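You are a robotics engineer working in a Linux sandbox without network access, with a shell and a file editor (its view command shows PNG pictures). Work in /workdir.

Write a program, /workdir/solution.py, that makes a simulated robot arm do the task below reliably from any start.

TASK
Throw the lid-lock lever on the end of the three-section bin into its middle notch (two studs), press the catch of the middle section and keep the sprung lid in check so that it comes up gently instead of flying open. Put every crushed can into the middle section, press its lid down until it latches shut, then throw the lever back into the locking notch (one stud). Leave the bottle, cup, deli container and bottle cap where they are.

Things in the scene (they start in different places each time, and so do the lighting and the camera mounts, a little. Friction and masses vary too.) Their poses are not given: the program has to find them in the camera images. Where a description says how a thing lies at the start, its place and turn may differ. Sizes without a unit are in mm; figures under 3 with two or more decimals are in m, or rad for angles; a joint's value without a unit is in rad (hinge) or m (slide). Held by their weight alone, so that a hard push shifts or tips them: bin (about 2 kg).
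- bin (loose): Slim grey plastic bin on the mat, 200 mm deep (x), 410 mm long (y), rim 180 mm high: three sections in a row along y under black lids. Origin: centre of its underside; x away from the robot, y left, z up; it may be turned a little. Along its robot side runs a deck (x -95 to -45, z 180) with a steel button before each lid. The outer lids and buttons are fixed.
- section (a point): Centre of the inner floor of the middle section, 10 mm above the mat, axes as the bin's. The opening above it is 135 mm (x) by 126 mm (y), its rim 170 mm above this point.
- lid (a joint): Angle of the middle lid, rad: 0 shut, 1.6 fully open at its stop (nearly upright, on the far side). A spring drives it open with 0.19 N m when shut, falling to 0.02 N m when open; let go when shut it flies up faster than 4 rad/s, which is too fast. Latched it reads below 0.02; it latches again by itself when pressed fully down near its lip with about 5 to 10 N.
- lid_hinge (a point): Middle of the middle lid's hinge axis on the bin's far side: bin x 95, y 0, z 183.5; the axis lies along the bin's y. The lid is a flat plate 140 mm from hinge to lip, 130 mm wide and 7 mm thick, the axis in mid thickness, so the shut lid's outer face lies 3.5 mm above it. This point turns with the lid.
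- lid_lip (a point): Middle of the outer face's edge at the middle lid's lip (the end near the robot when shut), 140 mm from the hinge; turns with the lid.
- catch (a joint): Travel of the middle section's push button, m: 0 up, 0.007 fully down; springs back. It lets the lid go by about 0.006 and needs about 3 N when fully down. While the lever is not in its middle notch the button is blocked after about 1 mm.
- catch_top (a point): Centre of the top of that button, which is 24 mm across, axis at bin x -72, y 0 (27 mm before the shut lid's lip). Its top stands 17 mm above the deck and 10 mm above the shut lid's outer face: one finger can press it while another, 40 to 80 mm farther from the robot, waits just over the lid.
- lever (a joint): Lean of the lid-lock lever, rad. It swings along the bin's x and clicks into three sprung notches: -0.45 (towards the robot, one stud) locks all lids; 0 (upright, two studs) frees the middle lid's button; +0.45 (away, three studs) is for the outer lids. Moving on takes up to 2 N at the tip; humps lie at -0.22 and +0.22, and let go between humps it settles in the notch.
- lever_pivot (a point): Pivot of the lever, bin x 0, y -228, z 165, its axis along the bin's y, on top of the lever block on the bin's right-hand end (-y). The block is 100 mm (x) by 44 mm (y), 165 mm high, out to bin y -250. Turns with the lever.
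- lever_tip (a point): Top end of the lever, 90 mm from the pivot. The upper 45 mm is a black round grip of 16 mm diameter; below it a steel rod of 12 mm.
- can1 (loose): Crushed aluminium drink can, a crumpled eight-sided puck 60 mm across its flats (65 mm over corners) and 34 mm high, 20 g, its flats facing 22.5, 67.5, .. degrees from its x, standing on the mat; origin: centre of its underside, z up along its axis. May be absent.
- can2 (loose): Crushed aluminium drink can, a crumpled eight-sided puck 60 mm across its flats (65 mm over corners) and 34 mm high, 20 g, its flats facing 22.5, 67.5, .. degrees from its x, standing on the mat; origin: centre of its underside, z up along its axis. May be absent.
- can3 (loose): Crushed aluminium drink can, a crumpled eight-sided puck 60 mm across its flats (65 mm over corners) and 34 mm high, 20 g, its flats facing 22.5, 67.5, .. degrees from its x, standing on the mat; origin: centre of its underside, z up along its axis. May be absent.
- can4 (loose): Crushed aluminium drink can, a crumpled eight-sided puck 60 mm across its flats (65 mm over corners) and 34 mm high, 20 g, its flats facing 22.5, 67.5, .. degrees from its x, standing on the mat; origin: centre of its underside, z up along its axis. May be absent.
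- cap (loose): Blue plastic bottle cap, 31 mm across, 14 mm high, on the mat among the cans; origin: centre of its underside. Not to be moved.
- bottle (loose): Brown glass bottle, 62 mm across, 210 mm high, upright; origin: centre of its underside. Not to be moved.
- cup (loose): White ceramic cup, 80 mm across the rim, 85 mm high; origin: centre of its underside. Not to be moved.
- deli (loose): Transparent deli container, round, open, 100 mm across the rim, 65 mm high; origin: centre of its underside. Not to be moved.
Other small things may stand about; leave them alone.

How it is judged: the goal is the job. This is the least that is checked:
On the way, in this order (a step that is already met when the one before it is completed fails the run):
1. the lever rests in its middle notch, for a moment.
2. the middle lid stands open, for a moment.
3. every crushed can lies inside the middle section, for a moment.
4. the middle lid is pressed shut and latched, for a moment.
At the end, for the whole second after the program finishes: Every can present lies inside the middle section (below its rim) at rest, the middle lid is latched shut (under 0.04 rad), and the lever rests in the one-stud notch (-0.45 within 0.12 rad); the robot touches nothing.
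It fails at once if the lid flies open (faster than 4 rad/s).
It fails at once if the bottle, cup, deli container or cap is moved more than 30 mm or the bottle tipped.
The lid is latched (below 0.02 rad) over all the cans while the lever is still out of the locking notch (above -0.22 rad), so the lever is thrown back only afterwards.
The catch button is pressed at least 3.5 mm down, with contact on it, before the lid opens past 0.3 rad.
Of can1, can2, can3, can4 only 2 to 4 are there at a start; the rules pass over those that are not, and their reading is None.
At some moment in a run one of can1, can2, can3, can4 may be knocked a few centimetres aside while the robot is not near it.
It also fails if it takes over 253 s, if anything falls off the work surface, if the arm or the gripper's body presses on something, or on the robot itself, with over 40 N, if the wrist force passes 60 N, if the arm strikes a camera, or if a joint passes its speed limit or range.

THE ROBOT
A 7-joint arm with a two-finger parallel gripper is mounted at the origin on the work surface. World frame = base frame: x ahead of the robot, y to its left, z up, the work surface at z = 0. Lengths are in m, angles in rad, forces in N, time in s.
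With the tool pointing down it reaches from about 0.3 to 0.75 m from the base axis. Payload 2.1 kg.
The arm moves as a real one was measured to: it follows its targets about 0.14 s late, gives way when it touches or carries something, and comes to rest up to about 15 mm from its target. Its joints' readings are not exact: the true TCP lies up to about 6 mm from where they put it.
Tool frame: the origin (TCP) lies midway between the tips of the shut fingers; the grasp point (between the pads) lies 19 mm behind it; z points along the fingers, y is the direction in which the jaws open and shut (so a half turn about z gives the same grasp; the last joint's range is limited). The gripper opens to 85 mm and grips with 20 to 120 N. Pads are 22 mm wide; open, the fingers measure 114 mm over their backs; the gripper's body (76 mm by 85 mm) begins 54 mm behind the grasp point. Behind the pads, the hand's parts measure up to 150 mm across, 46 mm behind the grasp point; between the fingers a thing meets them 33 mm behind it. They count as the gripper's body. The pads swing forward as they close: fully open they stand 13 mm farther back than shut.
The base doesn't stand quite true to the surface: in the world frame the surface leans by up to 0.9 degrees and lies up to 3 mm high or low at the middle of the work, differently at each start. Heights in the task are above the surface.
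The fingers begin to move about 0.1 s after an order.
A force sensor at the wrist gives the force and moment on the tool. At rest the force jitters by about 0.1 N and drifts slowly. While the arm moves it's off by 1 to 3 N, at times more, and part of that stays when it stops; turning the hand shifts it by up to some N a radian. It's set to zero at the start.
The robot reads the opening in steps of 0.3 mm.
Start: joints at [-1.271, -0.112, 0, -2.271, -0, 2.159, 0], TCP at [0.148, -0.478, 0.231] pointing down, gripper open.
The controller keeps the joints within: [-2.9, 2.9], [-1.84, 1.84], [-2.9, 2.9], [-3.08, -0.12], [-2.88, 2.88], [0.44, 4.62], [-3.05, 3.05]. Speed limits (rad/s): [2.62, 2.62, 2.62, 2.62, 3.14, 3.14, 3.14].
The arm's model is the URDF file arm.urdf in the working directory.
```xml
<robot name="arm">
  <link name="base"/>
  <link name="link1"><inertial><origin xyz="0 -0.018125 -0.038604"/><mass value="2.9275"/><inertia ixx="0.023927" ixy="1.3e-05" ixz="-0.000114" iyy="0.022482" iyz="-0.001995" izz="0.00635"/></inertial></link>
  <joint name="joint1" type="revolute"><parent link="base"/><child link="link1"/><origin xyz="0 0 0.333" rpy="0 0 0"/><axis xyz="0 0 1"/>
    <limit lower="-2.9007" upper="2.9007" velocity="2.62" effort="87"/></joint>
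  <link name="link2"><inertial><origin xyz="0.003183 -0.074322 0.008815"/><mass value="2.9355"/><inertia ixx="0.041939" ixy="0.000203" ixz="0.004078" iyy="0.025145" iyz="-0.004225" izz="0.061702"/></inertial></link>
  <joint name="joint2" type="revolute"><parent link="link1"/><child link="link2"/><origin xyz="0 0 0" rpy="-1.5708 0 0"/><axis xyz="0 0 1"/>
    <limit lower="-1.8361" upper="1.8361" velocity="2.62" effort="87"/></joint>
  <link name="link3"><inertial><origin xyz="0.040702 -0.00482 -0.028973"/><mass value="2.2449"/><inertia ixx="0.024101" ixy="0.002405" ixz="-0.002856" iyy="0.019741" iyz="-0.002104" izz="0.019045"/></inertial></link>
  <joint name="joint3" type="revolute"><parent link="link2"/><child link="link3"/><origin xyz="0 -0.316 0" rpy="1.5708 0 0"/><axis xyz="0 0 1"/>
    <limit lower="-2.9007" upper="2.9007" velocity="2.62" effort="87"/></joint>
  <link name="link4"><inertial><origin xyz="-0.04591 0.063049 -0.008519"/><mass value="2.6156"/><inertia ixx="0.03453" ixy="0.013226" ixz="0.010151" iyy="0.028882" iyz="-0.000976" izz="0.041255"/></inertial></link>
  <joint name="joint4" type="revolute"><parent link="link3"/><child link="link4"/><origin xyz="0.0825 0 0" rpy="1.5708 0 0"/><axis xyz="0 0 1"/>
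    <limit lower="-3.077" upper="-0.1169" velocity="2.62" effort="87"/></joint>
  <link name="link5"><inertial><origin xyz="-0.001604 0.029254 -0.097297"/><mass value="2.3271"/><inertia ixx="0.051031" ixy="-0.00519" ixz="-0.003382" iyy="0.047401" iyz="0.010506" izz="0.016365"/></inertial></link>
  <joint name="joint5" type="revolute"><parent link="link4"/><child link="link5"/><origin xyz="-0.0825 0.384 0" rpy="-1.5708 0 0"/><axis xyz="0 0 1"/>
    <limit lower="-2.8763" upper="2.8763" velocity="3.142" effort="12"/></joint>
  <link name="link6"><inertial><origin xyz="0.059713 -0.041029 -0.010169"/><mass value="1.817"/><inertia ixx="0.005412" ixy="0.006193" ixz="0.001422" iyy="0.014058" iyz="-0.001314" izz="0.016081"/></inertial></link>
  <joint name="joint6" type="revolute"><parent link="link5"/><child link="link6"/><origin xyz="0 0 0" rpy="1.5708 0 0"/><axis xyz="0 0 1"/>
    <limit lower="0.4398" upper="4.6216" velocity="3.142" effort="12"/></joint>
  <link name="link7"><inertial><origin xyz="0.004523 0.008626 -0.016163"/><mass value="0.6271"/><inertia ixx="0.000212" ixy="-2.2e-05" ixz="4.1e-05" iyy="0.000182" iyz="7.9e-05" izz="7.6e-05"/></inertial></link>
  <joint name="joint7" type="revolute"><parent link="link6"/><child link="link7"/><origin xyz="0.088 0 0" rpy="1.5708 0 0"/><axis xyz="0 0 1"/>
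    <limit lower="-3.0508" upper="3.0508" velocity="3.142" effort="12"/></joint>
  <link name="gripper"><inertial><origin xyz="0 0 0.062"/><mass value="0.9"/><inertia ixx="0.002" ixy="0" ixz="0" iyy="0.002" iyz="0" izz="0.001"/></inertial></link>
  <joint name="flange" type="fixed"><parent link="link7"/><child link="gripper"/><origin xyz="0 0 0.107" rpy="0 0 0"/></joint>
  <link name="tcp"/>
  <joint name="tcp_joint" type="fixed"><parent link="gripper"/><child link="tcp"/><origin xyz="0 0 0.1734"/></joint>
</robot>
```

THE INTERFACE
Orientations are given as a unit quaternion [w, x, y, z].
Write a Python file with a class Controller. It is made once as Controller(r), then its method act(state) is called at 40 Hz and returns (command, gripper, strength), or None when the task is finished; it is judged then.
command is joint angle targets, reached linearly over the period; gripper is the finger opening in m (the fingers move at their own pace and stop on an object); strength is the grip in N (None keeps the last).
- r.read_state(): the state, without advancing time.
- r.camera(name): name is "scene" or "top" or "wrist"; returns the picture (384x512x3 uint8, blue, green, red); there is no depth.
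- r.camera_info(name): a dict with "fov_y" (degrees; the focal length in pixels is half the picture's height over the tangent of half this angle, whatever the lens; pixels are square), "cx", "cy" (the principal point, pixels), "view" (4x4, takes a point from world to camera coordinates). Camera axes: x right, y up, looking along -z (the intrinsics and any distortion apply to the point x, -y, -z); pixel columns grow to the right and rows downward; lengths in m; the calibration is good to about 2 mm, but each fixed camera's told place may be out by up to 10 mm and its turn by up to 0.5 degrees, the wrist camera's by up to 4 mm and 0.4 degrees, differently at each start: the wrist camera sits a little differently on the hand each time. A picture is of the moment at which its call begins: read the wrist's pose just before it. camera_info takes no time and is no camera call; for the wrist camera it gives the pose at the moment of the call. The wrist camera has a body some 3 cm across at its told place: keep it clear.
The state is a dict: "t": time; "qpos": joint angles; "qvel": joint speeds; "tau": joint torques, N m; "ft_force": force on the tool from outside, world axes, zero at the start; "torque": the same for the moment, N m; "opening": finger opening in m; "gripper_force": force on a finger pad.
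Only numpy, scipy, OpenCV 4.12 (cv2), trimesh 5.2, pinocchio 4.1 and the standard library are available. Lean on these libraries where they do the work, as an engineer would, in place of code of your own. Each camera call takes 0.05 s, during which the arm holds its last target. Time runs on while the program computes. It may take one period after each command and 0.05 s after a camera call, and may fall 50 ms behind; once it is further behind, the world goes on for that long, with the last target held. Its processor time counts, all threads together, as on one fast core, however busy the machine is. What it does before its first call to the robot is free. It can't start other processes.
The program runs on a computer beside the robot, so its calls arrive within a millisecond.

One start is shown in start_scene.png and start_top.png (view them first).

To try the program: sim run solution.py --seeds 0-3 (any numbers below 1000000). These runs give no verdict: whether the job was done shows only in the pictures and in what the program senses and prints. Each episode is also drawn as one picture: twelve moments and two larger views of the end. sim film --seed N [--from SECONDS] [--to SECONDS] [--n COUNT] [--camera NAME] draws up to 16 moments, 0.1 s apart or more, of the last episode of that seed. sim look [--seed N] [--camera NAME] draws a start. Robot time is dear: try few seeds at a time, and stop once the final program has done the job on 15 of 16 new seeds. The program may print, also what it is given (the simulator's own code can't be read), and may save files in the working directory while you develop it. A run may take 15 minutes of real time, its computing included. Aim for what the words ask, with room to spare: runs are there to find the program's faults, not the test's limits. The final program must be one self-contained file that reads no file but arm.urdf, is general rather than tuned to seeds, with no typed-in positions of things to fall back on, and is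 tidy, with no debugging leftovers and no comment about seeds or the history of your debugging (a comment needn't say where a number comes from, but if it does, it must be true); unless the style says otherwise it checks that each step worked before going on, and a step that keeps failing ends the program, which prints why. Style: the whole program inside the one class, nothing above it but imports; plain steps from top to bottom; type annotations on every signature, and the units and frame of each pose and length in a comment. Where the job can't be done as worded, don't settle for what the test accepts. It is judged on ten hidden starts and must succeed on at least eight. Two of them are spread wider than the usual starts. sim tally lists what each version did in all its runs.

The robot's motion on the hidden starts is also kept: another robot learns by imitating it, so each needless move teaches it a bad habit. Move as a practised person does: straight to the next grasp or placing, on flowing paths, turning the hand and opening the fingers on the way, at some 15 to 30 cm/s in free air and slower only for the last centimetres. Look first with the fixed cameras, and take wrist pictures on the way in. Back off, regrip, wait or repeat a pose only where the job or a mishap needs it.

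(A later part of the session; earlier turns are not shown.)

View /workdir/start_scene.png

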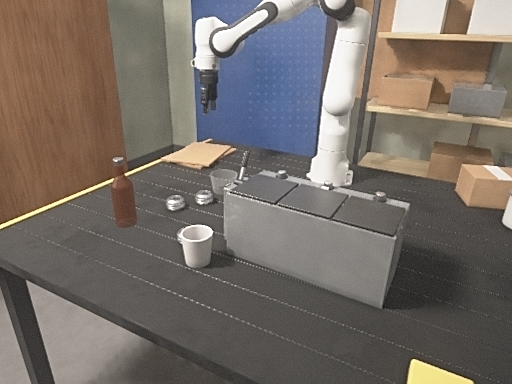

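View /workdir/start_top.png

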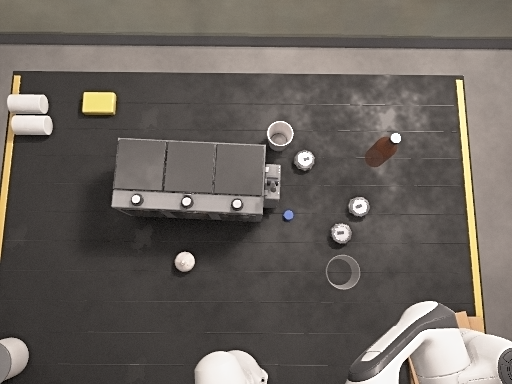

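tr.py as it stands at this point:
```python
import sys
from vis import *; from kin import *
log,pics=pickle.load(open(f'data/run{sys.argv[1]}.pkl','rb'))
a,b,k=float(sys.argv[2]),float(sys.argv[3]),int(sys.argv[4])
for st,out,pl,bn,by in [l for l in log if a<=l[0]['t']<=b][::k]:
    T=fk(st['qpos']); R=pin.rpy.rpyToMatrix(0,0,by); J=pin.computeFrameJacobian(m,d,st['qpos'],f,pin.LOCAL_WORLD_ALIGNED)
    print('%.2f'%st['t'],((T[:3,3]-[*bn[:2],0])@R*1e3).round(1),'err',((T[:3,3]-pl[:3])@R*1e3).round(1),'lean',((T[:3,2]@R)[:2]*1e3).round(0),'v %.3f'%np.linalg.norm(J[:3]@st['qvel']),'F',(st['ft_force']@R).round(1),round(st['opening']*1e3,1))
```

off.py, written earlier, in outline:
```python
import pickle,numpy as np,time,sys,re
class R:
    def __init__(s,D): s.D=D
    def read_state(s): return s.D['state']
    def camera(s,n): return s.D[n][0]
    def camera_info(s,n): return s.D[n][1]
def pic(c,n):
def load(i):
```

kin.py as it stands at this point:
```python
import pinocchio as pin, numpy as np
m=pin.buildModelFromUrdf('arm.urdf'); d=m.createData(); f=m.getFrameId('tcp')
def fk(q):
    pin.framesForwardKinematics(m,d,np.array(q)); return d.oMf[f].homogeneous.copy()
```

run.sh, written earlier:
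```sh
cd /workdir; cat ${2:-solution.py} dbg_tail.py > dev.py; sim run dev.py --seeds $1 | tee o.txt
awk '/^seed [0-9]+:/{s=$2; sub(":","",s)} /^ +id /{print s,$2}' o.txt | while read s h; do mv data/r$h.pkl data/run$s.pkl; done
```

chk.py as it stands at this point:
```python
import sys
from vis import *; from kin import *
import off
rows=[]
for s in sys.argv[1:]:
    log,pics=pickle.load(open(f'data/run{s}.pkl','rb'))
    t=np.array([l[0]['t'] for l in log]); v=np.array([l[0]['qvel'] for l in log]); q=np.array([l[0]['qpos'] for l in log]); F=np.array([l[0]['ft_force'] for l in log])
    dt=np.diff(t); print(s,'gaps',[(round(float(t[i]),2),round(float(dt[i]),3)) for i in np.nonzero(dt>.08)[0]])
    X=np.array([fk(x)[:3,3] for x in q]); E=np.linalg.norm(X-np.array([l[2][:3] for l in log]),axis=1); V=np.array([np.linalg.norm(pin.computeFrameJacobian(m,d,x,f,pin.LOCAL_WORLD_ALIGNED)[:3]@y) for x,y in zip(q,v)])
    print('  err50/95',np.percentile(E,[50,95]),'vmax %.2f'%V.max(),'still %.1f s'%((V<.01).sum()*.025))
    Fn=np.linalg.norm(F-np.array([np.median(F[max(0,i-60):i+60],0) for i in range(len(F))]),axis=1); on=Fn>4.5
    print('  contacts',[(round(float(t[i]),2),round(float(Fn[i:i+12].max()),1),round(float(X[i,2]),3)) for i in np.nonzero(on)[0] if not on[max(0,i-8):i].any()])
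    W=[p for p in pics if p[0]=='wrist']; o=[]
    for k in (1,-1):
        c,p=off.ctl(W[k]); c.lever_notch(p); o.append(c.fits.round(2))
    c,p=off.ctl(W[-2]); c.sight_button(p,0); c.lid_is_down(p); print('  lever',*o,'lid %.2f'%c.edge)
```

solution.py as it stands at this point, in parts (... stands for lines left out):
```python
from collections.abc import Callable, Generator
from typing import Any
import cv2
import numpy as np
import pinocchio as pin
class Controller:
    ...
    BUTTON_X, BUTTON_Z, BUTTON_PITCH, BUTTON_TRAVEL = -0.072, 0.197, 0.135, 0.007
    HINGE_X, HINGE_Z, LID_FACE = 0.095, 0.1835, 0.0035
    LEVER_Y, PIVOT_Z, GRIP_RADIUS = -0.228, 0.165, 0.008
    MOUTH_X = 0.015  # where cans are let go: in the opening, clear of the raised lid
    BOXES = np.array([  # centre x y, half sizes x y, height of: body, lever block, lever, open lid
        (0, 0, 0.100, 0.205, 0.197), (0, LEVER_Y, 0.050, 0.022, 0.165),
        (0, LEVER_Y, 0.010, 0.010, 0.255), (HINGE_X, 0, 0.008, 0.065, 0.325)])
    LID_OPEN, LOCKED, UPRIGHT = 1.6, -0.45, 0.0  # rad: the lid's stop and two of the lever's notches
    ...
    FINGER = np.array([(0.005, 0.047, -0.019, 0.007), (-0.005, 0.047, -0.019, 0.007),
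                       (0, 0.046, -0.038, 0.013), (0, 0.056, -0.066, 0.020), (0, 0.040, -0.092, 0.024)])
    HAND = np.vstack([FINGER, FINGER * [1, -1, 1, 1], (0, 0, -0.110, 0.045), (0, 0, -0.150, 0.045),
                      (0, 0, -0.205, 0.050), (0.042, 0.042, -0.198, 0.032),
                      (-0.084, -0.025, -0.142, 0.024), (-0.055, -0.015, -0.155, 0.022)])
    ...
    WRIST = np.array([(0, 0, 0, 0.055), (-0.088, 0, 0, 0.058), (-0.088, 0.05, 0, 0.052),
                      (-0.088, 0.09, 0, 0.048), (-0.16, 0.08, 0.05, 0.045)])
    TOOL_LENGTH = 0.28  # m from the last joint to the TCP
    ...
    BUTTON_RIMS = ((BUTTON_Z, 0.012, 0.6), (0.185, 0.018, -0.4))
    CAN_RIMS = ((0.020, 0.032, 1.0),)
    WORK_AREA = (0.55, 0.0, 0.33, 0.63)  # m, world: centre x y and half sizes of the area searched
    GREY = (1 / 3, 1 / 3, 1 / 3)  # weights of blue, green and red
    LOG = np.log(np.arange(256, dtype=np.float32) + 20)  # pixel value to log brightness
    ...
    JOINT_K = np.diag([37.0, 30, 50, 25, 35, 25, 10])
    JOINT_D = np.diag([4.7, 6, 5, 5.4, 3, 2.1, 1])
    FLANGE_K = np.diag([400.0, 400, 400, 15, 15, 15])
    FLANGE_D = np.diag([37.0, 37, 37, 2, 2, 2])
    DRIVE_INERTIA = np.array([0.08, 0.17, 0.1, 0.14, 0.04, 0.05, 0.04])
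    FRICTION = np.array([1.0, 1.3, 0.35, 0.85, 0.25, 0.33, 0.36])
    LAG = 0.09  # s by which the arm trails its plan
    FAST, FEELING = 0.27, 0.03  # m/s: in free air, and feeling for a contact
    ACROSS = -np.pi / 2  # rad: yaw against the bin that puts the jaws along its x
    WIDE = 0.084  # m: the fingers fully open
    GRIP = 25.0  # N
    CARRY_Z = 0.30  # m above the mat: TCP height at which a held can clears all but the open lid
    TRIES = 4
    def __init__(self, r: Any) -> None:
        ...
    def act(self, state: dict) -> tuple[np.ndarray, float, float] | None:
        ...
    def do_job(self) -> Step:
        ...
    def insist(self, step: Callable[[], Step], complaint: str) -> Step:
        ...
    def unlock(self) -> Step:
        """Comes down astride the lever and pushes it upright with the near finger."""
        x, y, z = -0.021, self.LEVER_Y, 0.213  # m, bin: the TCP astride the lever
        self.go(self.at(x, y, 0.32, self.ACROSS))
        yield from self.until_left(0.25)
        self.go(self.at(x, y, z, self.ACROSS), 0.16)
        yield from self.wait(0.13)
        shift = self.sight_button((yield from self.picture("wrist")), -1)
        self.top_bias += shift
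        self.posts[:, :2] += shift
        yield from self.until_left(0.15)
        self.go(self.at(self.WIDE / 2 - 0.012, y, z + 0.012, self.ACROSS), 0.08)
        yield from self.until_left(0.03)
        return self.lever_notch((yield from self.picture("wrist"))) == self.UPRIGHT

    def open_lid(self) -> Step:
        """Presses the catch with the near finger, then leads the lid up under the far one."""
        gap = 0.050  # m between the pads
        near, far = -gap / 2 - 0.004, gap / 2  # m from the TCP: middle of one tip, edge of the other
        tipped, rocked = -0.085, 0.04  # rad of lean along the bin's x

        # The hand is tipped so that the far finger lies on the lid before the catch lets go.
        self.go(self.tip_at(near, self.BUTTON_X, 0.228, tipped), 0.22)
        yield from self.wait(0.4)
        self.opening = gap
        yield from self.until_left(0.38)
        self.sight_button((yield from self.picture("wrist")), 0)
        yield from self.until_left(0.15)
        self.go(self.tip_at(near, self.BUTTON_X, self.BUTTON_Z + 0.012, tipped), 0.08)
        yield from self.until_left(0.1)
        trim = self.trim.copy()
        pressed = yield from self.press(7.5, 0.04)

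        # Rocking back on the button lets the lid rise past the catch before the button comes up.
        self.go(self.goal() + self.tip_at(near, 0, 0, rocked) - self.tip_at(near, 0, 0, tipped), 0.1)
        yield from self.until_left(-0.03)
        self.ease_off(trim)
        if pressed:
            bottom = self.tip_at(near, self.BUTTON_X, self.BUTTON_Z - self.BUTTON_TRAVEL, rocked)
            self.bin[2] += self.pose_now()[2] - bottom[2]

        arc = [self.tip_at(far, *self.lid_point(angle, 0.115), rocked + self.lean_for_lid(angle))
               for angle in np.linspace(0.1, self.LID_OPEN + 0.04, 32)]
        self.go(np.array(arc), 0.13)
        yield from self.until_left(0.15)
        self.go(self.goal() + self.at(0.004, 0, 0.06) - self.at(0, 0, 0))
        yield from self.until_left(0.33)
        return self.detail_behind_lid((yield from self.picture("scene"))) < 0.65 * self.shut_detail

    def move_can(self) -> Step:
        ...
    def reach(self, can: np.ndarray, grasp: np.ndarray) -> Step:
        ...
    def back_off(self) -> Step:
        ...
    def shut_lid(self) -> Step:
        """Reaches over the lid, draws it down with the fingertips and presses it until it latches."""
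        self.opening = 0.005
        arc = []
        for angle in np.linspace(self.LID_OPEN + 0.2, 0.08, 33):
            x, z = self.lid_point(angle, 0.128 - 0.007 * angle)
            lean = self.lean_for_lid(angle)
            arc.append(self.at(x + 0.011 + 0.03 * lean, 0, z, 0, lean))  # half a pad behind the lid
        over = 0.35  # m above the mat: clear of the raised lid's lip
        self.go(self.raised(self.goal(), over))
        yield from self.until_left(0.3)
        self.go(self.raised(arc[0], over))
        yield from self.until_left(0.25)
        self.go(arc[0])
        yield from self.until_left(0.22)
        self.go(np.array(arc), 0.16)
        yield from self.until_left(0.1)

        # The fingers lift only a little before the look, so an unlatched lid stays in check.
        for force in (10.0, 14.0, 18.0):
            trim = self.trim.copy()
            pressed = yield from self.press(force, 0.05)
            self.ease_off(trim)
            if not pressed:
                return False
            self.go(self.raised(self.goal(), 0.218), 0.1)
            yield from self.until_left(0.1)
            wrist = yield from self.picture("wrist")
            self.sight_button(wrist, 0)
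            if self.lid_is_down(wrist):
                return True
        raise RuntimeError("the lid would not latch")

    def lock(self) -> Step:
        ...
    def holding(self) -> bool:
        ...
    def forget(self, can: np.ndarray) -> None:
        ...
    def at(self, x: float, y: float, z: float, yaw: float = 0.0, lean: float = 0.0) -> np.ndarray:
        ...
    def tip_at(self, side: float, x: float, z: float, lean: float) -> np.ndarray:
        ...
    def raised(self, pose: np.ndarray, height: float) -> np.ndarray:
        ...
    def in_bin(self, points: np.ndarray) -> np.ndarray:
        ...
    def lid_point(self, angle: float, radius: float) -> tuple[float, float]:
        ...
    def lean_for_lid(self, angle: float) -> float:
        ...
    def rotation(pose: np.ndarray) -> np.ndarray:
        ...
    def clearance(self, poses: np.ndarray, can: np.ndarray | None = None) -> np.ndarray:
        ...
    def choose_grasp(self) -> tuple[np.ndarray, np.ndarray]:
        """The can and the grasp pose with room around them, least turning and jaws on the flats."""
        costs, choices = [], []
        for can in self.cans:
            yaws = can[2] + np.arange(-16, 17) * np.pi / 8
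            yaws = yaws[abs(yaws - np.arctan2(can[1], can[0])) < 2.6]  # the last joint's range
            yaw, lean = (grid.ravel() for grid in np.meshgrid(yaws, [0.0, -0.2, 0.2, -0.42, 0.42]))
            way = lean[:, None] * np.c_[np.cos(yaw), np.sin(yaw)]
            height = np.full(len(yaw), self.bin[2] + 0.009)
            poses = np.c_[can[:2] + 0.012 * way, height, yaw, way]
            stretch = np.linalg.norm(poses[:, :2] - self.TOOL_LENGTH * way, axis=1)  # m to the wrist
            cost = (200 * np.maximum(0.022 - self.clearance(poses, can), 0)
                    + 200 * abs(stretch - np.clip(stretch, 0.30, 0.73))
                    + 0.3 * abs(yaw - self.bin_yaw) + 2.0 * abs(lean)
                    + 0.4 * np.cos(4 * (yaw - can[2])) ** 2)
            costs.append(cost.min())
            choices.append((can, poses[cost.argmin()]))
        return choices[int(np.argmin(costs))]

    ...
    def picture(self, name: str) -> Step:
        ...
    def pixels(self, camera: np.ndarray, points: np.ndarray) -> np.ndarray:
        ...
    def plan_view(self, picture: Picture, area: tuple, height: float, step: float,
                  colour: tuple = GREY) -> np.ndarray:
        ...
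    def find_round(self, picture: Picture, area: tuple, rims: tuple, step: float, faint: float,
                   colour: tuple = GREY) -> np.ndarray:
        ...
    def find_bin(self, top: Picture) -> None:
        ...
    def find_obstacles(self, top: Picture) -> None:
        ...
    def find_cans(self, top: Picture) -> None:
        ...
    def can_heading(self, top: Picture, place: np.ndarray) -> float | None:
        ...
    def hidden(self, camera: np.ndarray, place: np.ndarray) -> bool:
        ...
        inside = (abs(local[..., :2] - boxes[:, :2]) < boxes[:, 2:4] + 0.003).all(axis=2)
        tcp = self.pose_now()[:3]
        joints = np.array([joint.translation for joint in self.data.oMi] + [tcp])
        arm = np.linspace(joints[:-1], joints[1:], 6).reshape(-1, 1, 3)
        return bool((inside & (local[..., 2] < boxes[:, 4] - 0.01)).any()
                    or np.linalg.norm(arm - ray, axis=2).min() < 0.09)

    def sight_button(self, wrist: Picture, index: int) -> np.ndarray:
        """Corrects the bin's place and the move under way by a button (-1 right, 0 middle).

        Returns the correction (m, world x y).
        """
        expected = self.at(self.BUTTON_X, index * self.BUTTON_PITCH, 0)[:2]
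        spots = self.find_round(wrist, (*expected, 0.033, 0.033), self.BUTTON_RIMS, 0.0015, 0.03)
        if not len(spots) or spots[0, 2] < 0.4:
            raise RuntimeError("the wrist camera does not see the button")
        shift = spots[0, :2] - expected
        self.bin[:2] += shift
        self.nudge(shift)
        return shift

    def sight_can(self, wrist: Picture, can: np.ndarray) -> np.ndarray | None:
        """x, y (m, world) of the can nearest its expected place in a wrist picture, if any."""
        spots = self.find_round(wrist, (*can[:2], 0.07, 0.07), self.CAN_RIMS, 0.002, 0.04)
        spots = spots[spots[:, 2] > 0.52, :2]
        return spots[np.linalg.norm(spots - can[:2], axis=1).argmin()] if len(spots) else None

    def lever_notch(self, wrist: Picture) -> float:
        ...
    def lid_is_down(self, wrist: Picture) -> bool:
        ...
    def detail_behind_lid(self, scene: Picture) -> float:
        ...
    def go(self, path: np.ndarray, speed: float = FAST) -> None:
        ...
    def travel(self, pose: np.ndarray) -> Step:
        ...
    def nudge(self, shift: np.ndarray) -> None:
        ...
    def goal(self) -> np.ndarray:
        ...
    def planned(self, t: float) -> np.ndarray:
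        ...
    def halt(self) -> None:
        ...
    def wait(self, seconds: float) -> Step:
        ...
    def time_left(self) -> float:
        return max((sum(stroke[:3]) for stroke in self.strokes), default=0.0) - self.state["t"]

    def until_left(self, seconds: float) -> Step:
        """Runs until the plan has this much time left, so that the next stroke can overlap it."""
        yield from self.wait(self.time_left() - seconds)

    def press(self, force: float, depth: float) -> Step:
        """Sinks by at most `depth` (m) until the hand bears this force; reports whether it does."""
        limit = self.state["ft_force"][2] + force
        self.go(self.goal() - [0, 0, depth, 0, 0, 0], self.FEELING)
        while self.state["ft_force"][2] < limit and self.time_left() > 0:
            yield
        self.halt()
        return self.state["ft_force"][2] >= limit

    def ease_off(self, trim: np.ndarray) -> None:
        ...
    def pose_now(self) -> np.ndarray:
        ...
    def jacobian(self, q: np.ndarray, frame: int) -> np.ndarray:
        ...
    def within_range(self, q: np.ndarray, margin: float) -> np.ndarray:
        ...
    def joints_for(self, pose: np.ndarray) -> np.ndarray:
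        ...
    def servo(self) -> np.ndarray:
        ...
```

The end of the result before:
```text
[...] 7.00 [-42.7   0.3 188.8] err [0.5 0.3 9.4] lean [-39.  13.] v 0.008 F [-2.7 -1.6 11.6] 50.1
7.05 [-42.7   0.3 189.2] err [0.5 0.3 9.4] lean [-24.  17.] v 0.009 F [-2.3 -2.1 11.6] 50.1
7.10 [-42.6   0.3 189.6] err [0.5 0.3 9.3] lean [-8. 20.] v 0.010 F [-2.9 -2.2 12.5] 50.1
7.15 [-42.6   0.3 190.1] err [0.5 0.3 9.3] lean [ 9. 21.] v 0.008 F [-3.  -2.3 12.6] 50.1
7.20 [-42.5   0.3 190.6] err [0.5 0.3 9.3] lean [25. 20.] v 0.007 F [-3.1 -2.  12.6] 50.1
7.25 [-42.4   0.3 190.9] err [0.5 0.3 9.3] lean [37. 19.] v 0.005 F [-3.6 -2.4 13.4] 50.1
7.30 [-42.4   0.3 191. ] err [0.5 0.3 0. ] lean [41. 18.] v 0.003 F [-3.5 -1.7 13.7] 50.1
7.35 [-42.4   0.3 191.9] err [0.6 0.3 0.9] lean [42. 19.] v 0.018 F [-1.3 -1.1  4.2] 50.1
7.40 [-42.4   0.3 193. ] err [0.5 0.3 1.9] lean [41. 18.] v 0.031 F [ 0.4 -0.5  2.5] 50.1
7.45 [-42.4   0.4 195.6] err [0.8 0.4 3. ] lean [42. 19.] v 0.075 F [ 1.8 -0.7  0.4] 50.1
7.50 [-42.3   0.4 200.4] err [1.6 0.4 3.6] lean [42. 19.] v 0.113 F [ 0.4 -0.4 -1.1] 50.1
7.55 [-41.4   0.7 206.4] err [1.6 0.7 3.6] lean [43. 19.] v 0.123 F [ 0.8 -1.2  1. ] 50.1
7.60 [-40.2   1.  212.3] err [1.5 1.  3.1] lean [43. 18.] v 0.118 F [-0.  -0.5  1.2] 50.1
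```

```bash
cd /workdir; python3 tr.py 32 30.35 30.85 1; python3 tr.py 32 22.6 23.0 2; sim film --seed 36 --from 6.6 --to 9.6 --n 16 --camera scene; sim film --seed 36 --from 6.5 --to 8.0 --n 16 --camera wrist; sim film --seed 36 --from 28.2 --to 33 --n 16 --camera scene
```

```text
30.37 [ -10.9 -736.1   15.4] err [ 0.5  0.9 -0.1] lean [-177.  -89.] v 0.078 F [ 0.8  0.3 -0.2] 83.9
30.39 [ -11.  -736.    13.8] err [ 0.4  0.9 -0.1] lean [-177.  -89.] v 0.066 F [ 0.6  0.3 -0.9] 83.9
30.42 [ -11.  -736.    12.4] err [ 0.3  1.  -0.1] lean [-177.  -89.] v 0.044 F [ 0.8  0.7 -1.4] 83.9
30.44 [ -11.2 -735.9   11.6] err [ 0.2  1.  -0.1] lean [-177.  -88.] v 0.024 F [ 0.8  0.6 -1.2] 83.9
30.47 [ -11.3 -735.9   11.1] err [ 0.1  1.  -0.2] lean [-177.  -88.] v 0.012 F [ 1.   0.5 -0.9] 81.7
30.49 [ -11.4 -736.    11.1] err [ 0.   1.  -0.3] lean [-178.  -88.] v 0.004 F [ 0.5  0.6 -0.5] 78.4
30.52 [ -11.4 -736.    11.1] err [-0.   0.9 -0.3] lean [-178.  -88.] v 0.005 F [0.9 0.4 0.4] 75.1
30.54 [ -11.4 -736.1   11.1] err [-0.1  0.9 -0.2] lean [-178.  -88.] v 0.006 F [1.  0.5 0.1] 71.8
30.57 [ -11.5 -736.1   11.1] err [-0.1  0.8 -0.3] lean [-178.  -88.] v 0.004 F [ 0.8  0.3 -0.5] 68.2
30.59 [ -11.5 -736.2   11.1] err [-0.1  0.8 -0.2] lean [-178.  -88.] v 0.007 F [0.9 0.4 0.1] 64.6
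30.62 [ -11.5 -736.2   11.1] err [-0.1  0.7 -0.2] lean [-178.  -88.] v 0.028 F [-0.3  8.1 25.8] 61.3
30.64 [ -11.3 -736.3   11.9] err [0.1 0.6 0.5] lean [-177.  -89.] v 0.025 F [2.1 1.  0.8] 61.1
30.67 [ -11.2 -736.5   12.3] err [0.2 0.5 1. ] lean [-177.  -89.] v 0.011 F [1.2 0.6 0.7] 61.1
30.69 [ -11.2 -736.6   12.4] err [0.2 0.3 1.1] lean [-177.  -89.] v 0.006 F [1.  0.7 0.5] 61.1
30.72 [ -11.3 -736.7   12.4] err [0.1 0.3 1.1] lean [-177.  -89.] v 0.006 F [ 0.7  1.1 -0.5] 61.1
30.74 [ -11.3 -736.7   12.3] err [0.  0.2 1. ] lean [-177.  -89.] v 0.004 F [ 1.   0.6 -0.1] 61.1
30.77 [ -11.4 -736.8   12.3] err [0.  0.2 1. ] lean [-177.  -89.] v 0.004 F [ 0.6  0.4 -0. ] 61.1
30.79 [ -11.4 -736.8   12.4] err [0.  0.2 1. ] lean [-177.  -89.] v 0.004 F [1.1 0.4 0.1] 61.1
30.82 [ -11.4 -736.8   12.4] err [0.  0.2 1. ] lean [-177.  -89.] v 0.003 F [ 1.1  0.5 -0.4] 61.1
30.84 [ -11.4 -736.8   12.4] err [0.  0.2 1. ] lean [-177.  -90.] v 0.002 F [ 1.   0.6 -0.2] 61.1
22.62 [  81.5 -615.4  252.1] err [-2.  -2.7 -0.1] lean [-1. -1.] v 0.294 F [0.7 0.1 0.1] 59.4
22.67 [  80.4 -607.4  265. ] err [-2.2 -3.6 -0.4] lean [-1. -0.] v 0.316 F [ 0.5 -1.6  0.2] 59.4
22.72 [  79.2 -596.8  276.8] err [-2.1 -4.3 -0.6] lean [-1. -0.] v 0.322 F [ 0.7 -2.2  0.8] 59.4
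22.77 [  78.1 -584.3  286.7] err [-1.7 -4.7 -0.7] lean [-1. -0.] v 0.317 F [ 1.6 -1.2  1.6] 59.4
22.82 [  77.1 -570.8  294.1] err [-1.2 -4.5 -0.6] lean [-1. -0.] v 0.302 F [0.9 0.4 3.3] 59.4
22.87 [  76.1 -556.8  298.8] err [-0.7 -3.9 -0.5] lean [-1. -0.] v 0.296 F [2.5 2.  2.5] 59.4
22.92 [  75.  -542.5  301.3] err [-0.3 -3.  -0.3] lean [-1.  0.] v 0.289 F [0.6 1.7 2.3] 59.4
22.97 [  73.9 -528.1  302.2] err [ 0.1 -2.  -0.1] lean [-1.  0.] v 0.289 F [ 0.7 -0.6  0.9] 59.4
picture: /workdir/pics/part_0_36.png
picture: /workdir/pics/part_1_36.png
picture: /workdir/pics/part_2_36.png
```

View /workdir/pics/part_0_36.png

View /workdir/pics/part_1_36.png

View /workdir/pics/part_2_36.png

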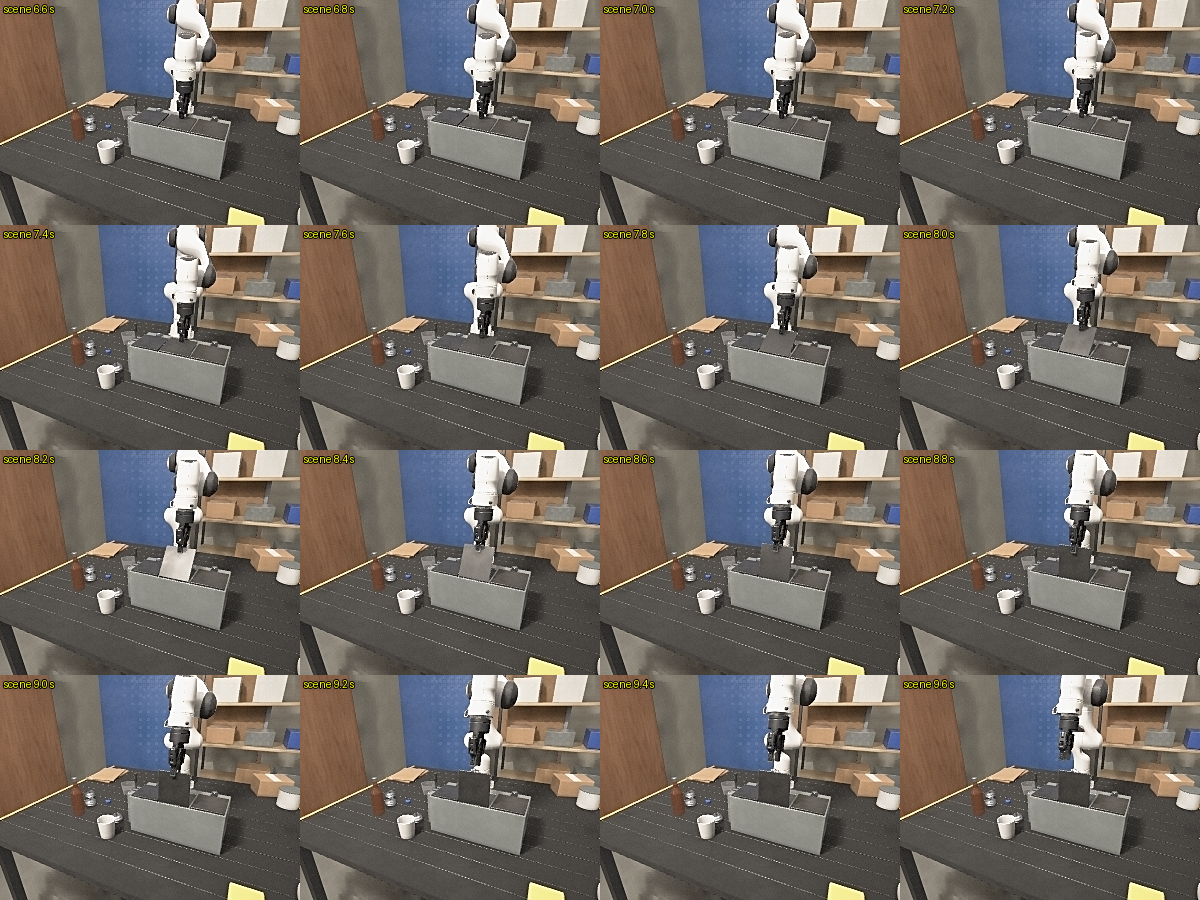

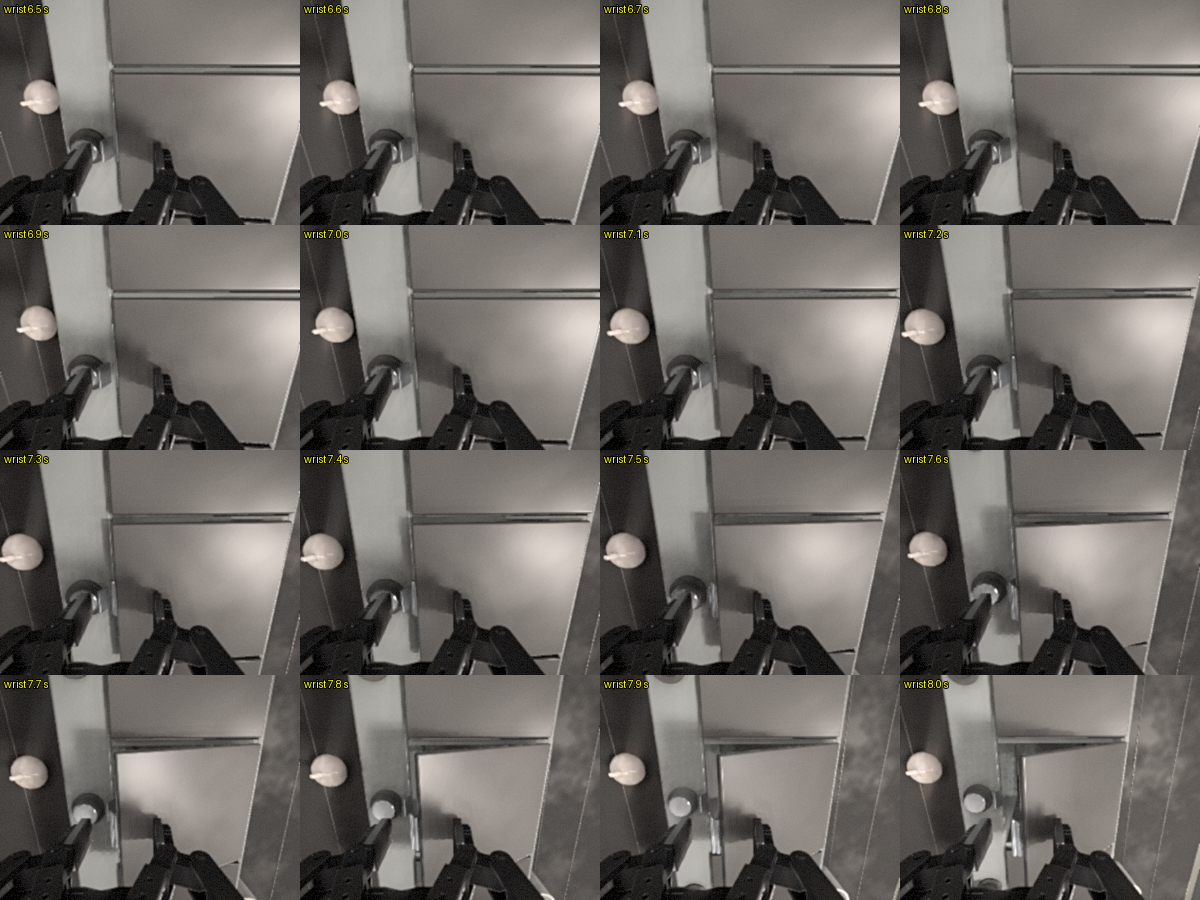

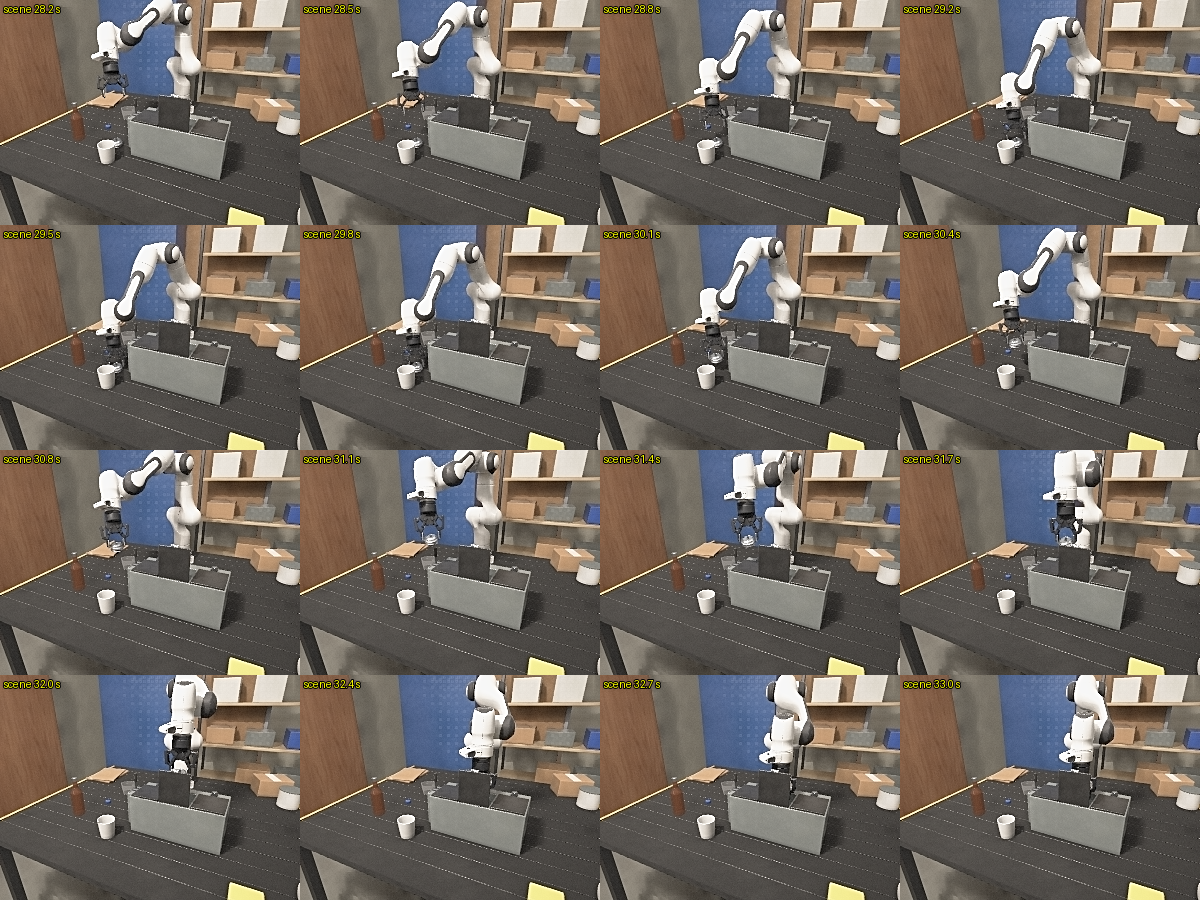

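```bash
cd /workdir; cat > dry.py <<'E'
from off import *
from kin import fk
q0=np.array([-1.271,-.112,0,-2.271,0,2.159,0])
class Rb:
    def read_state(s): return dict(t=0.,qpos=q0,ft_force=np.zeros(3),opening=.06)
class D(Controller):
    def picture(s,n):
        yield
    def find_bin(s,t): s.bin[:2]=s.B[:2]; s.bin_yaw=s.B[2]
    def find_obstacles(s,t): pass
    def find_cans(s,t):
        if s.C: s.cans=[np.r_[c,.1] for c in s.C]; s.C=None
    def detail_behind_lid(s,p): s.n=getattr(s,'n',0)+1; return 1/s.n**3
    def sight_button(s,*a): return np.zeros(2)
    def sight_can(s,w,c): return c[:2].copy()
    def lever_notch(s,w): s.k=getattr(s,'k',0)+1; return 0. if s.k==1 else -.45
    def lid_is_down(s,w): return True
    def press(s,f,d):
        s.go(s.goal()-[0,0,.017,0,0,0],.03); yield from s.until_left(0); return True
for B,C in [((.66,.25,.2),[(.76,-.1),(.3,-.1),(.55,-.58)]),((.6,.4,-.25),[(.7,-.3),(.28,-.3)]),((.38,.05,.25),[(.33,-.55),(.62,-.2)]),((.38,.3,-.25),[(.3,-.05)]),((.68,.05,-.2),[(.5,-.4)]),((.5,.46,.25),[(.5,-.4)])]:
    c=D(Rb()); c.B=B;c.C=C; st=Rb().read_state(); Q=[];E=[]
    while c.act(st) is not None:
        E.append(np.linalg.norm(fk(c.q)[:3,3]-c.planned(st['t']-c.LAG/2)[:3])); Q.append(c.q); st=dict(st,t=st['t']+.025,qpos=Q[max(len(Q)-2,0)])
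    Q=np.array(Q); V=abs(np.diff(Q,axis=0))/.025
    print(B,'T %.0f'%st['t'],'ik err %.4f at %.1f'%(max(E),np.argmax(E)*.025),'v',V.max(0),'at',V[:,3].argmax()*.025,'q4',Q[:,3].min().round(2),Q[:,3].max().round(2),'q6',Q[:,5].max().round(2),'q7',Q[:,6].min().round(2),Q[:,6].max().round(2))
E
python3 dry.py
cp solution.py fault.py; cat >> fault.py <<'E'

_Good = Controller
class Controller(_Good):
    n={}
    def count(s,k): s.n[k]=s.n.get(k,0)+1; return s.n[k]
    def choose_grasp(s):
        c,g=super().choose_grasp(); k=s.count('g'); d={1:(.025,-.025),2:(-.035,.045)}.get(k,(0,0)); c[:2]+=d; g[:2]+=d; return c,g
    def holding(s): return s.count('h')!=5 and super().holding()
    def go(s,path,speed=.27):
        if speed==.08 and s.count('slow')==1: path=path-(s.at(.036,0,0)-s.at(0,0,0))
        super().go(path,speed)
    def press(s,f,d):
        k=s.count('p')
        if k in (1,3):
            yield from s.wait(.2); s.halt(); return k==3
        return (yield from super().press(f,d))
E
bash run.sh 3 fault.py
```

```text
(0.66, 0.25, 0.2) T 42 ik err 0.0081 at 12.5 v [0.642 1.155 0.007 1.368 0.265 1.242 1.389] at 15.975000000000001 q4 -2.98 -0.96 q6 2.94 q7 -0.95 1.84
(0.6, 0.4, -0.25) T 36 ik err 0.0000 at 9.2 v [0.737 0.901 0.005 1.366 0.714 0.95  1.263] at 17.8 q4 -2.7 -0.83 q6 2.84 q7 -0.53 2.71
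(0.38, 0.05, 0.25) T 30 ik err 0.0000 at 4.4 v [0.698 0.893 0.    0.972 0.059 0.803 1.391] at 18.05 q4 -2.84 -1.68 q6 2.47 q7 -1.52 1.47
(0.38, 0.3, -0.25) T 22 ik err 0.0341 at 11.5 v [0.99  1.214 0.001 0.677 0.376 1.238 1.575] at 16.75 q4 -2.98 -1.79 q6 2.95 q7 0.0 2.61
(0.68, 0.05, -0.2) T 23 ik err 0.0000 at 8.4 v [0.556 0.555 0.003 0.827 0.371 1.186 1.359] at 22.875 q4 -2.31 -1.17 q6 2.59 q7 -0.38 2.02
(0.5, 0.46, 0.25) T 27 ik err 0.0000 at 9.3 v [0.749 0.612 0.003 0.89  0.489 1.069 1.165] at 18.625 q4 -2.62 -1.19 q6 2.48 q7 -1.17 2.31
seed 3: ran (62.36 s, 1.01 s of it while the program computed)
  peaks (forces smoothed over 0.04 s; joint_speed as a share of its limit): {'wrist_N': 14.5, 'joint_speed': 0.37}
  printed:
    0.07 cans 3 moved 
    0.46 detail 0.060
    3.18   sight [[0.0026 0.0078]] [0.77 0.26]
    4.16 RETRY the lever would not go into its middle notch
    4.88   sight [[-0.0002  0.0002]] [0.78 0.27]
    7.36   sight [[-0.0021  0.0014]] [0.64 0.3 ]
    8.63 press z 0.2061 F [-0.8  0.3 -0.5]
    10.48 detail 0.052
    10.48 RETRY the lid would not open
    11.33   sight [[0.0005 0.0009]] [0.61 0.38]
    13.43 press z 0.1879 F [-1.6 -4.3 13.5]
    15.23 detail 0.019
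    15.31 cans 3 moved [0.008, 0.008, 0.008]
    15.31 grasp [ 0.588 -0.413  0.009 -0.266  0.    -0.   ] room [0.011]
    18.36   sight [[-0.0221  0.0253]] [0.91 0.22]
    18.68   sight [[-0.0004  0.0006]] [0.9  0.26]
    23.93 cans 2 moved [0.0, 0.0]
    24.53 grasp [ 0.509 -0.148  0.009 -0.375  0.    -0.   ] room [0.025]
    26.63   sight [[ 0.0368 -0.0439]] [0.91 0.32]
    27.31 RETRY a can could not be brought to the bin
    27.31 grasp [ 0.545 -0.192  0.009 -0.375  0.    -0.   ] room [0.038]
    28.01   sight [[ 0.0001 -0.0002]] [0.91 0.29]
    28.33   sight [[-0.0003  0.0003]] [0.9  0.34]
    32.88 cans 1 moved [0.0]
    33.48 grasp [ 0.645 -0.156  0.009 -0.452  0.    -0.   ] room [0.023]
    35.66   sight [[0.0023 0.0009]] [0.87 0.33]
    35.98   sight [[-0.0003  0.0002]] [0.87 0.55]
    36.83 holding False 0.05995
    40.33 cans 1 moved [0.001]
    40.33 RETRY a can could not be brought to the bin
    40.33 grasp [ 0.646 -0.155  0.009 -0.549  0.    -0.   ] room [0.022]
    42.51   sight [[0.002  0.0014]] [0.89 0.34]
    42.83   sight [[-0.0003  0.0002]] [0.88 0.6 ]
    47.26 cans 0 moved 
    50.81 press z 0.2002 F [0.7 0.7 1.9]
    51.13   sight [[-0.0015  0.0003]] [0.83 0.37]
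    52.96 press z 0.1792 F [-6.6 -2.  13. ]
    52.96 RETRY the fingers kept missing the lid
    57.21 press z 0.1833 F [-3.1 -0.9  9.4]
    57.68   sight [[0.0002 0.0001]] [0.83 0.33]
    id -32344
seed 3 drawn, picture: /workdir/pics/film_59_3.png
1 run
```

```bash
cd /workdir; python3 - <<'E'
s=open('solution.py').read()
def rep(a,b):
    global s
    assert a in s,a
    s=s.replace(a,b)
rep("self.press(7.5, 0.04)","self.press(7.5, 0.165)")
rep("self.press(force, 0.05)","self.press(force, 0.145)")
rep('''    def press(self, force: float, depth: float) -> Step:
        """Sinks by at most `depth` (m) until the hand bears this force; reports whether it does."""''','''    def press(self, force: float, lowest: float) -> Step:
        """Sinks towards a height (m above the mat) until it feels this force; reports if it does."""''')
rep("self.go(self.goal() - [0, 0, depth, 0, 0, 0], self.FEELING)","self.go(self.raised(self.goal(), lowest), self.FEELING)")
rep('''index: int) -> np.ndarray:
        """Corrects the bin's place and the move under way by a button (-1 right, 0 middle).

        Returns the correction (m, world x y).
        """''','''index: int, doubt: float) -> np.ndarray:
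        """Corrects the bin's place and the move under way by a button (-1 right, 0 middle).

        It is sought within `doubt` (m). Returns the correction (m, world x y), zero if none is seen.
        """''')
rep("(*expected, 0.033, 0.033)","(*expected, doubt, doubt)")
rep('''            raise RuntimeError("the wrist camera does not see the button")''','''            return np.zeros(2)''')
rep('"wrist")), -1)','"wrist")), -1, 0.033)')
rep('"wrist")), 0)','"wrist")), 0, 0.018)')
rep("self.sight_button(wrist, 0)","self.sight_button(wrist, 0, 0.018)")
rep('''        """x, y (m, world) of the can nearest its expected place in a wrist picture, if any."""''','''        """x, y (m, world) of the best can-like outline near a can's expected place, if any."""''')
rep('''        spots = spots[spots[:, 2] > 0.52, :2]
        return spots[np.linalg.norm(spots - can[:2], axis=1).argmin()] if len(spots) else None
''','''        gaps = np.linalg.norm(spots[:, None, :2] - self.posts[:, :2], axis=2) - self.posts[:, 2]
        spots = spots[(spots[:, 2] > 0.52) & (gaps > 0.01).all(axis=1)]
        if not len(spots):
            return None
        return spots[np.argmax(spots[:, 2] - 4 * np.linalg.norm(spots[:, :2] - can[:2], axis=1)), :2]
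''')
rep("np.clip(stretch, 0.30, 0.73)","np.clip(stretch, 0.33, 0.73)")
open('solution.py','w').write(s)
E
sed -i 's/sight_button(p,0)/sight_button(p,0,.018)/' chk.py; python3 dry.py | cut -c1-60; awk 'length>106' solution.py; sim run solution.py --seeds 1000-1007
```

```text
(0.66, 0.25, 0.2) T 41 ik err 0.0000 at 28.9 v [0.595 0.961 
(0.6, 0.4, -0.25) T 36 ik err 0.0000 at 9.2 v [0.737 0.901 0
(0.38, 0.05, 0.25) T 30 ik err 0.0000 at 4.4 v [0.698 0.893 
(0.38, 0.3, -0.25) T 22 ik err 0.0000 at 11.4 v [0.99  1.021
(0.68, 0.05, -0.2) T 23 ik err 0.0000 at 8.4 v [0.556 0.555 
(0.5, 0.46, 0.25) T 27 ik err 0.0000 at 9.3 v [0.749 0.612 0
seed 1000: ran (52.45 s, 0.65 s of it while the program computed)
  peaks (forces smoothed over 0.04 s; joint_speed as a share of its limit): {'wrist_N': 14.34, 'joint_speed': 0.43}
seed 1001: ran (49.15 s, 0.55 s of it while the program computed)
  peaks (forces smoothed over 0.04 s; joint_speed as a share of its limit): {'wrist_N': 14.84, 'joint_speed': 0.49}
seed 1002: ran (42.25 s, 0.53 s of it while the program computed)
  peaks (forces smoothed over 0.04 s; joint_speed as a share of its limit): {'wrist_N': 15.42, 'joint_speed': 0.52}
seed 1003: ran (43.18 s, 0.55 s of it while the program computed)
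  peaks (forces smoothed over 0.04 s; joint_speed as a share of its limit): {'wrist_N': 14.76, 'joint_speed': 0.36}
seed 1004: ran (42.11 s, 0.21 s of it while the program computed)
  peaks (forces smoothed over 0.04 s; joint_speed as a share of its limit): {'wrist_N': 14.98, 'joint_speed': 0.39}
seed 1005: ran (31.95 s, 0.3 s of it while the program computed)
  peaks (forces smoothed over 0.04 s; joint_speed as a share of its limit): {'wrist_N': 15.1, 'joint_speed': 0.61}
seed 1006: ran (53.72 s, 0.32 s of it while the program computed)
  peaks (forces smoothed over 0.04 s; joint_speed as a share of its limit): {'wrist_N': 15.05, 'joint_speed': 0.37}
seed 1007: ran (49.95 s, 0.33 s of it while the program computed)
  peaks (forces smoothed over 0.04 s; joint_speed as a share of its limit): {'wrist_N': 14.3, 'joint_speed': 0.41}
seed 1000 drawn, picture: /workdir/pics/film_67_1000.png
seed 1001 drawn, picture: /workdir/pics/film_67_1001.png
seed 1002 drawn, picture: /workdir/pics/film_67_1002.png
seed 1003 drawn, picture: /workdir/pics/film_67_1003.png
seed 1004 drawn, picture: /workdir/pics/film_67_1004.png
seed 1005 drawn, picture: /workdir/pics/film_67_1005.png
seed 1006 drawn, picture: /workdir/pics/film_67_1006.png
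seed 1007 drawn, picture: /workdir/pics/film_67_1007.png
8 run
```

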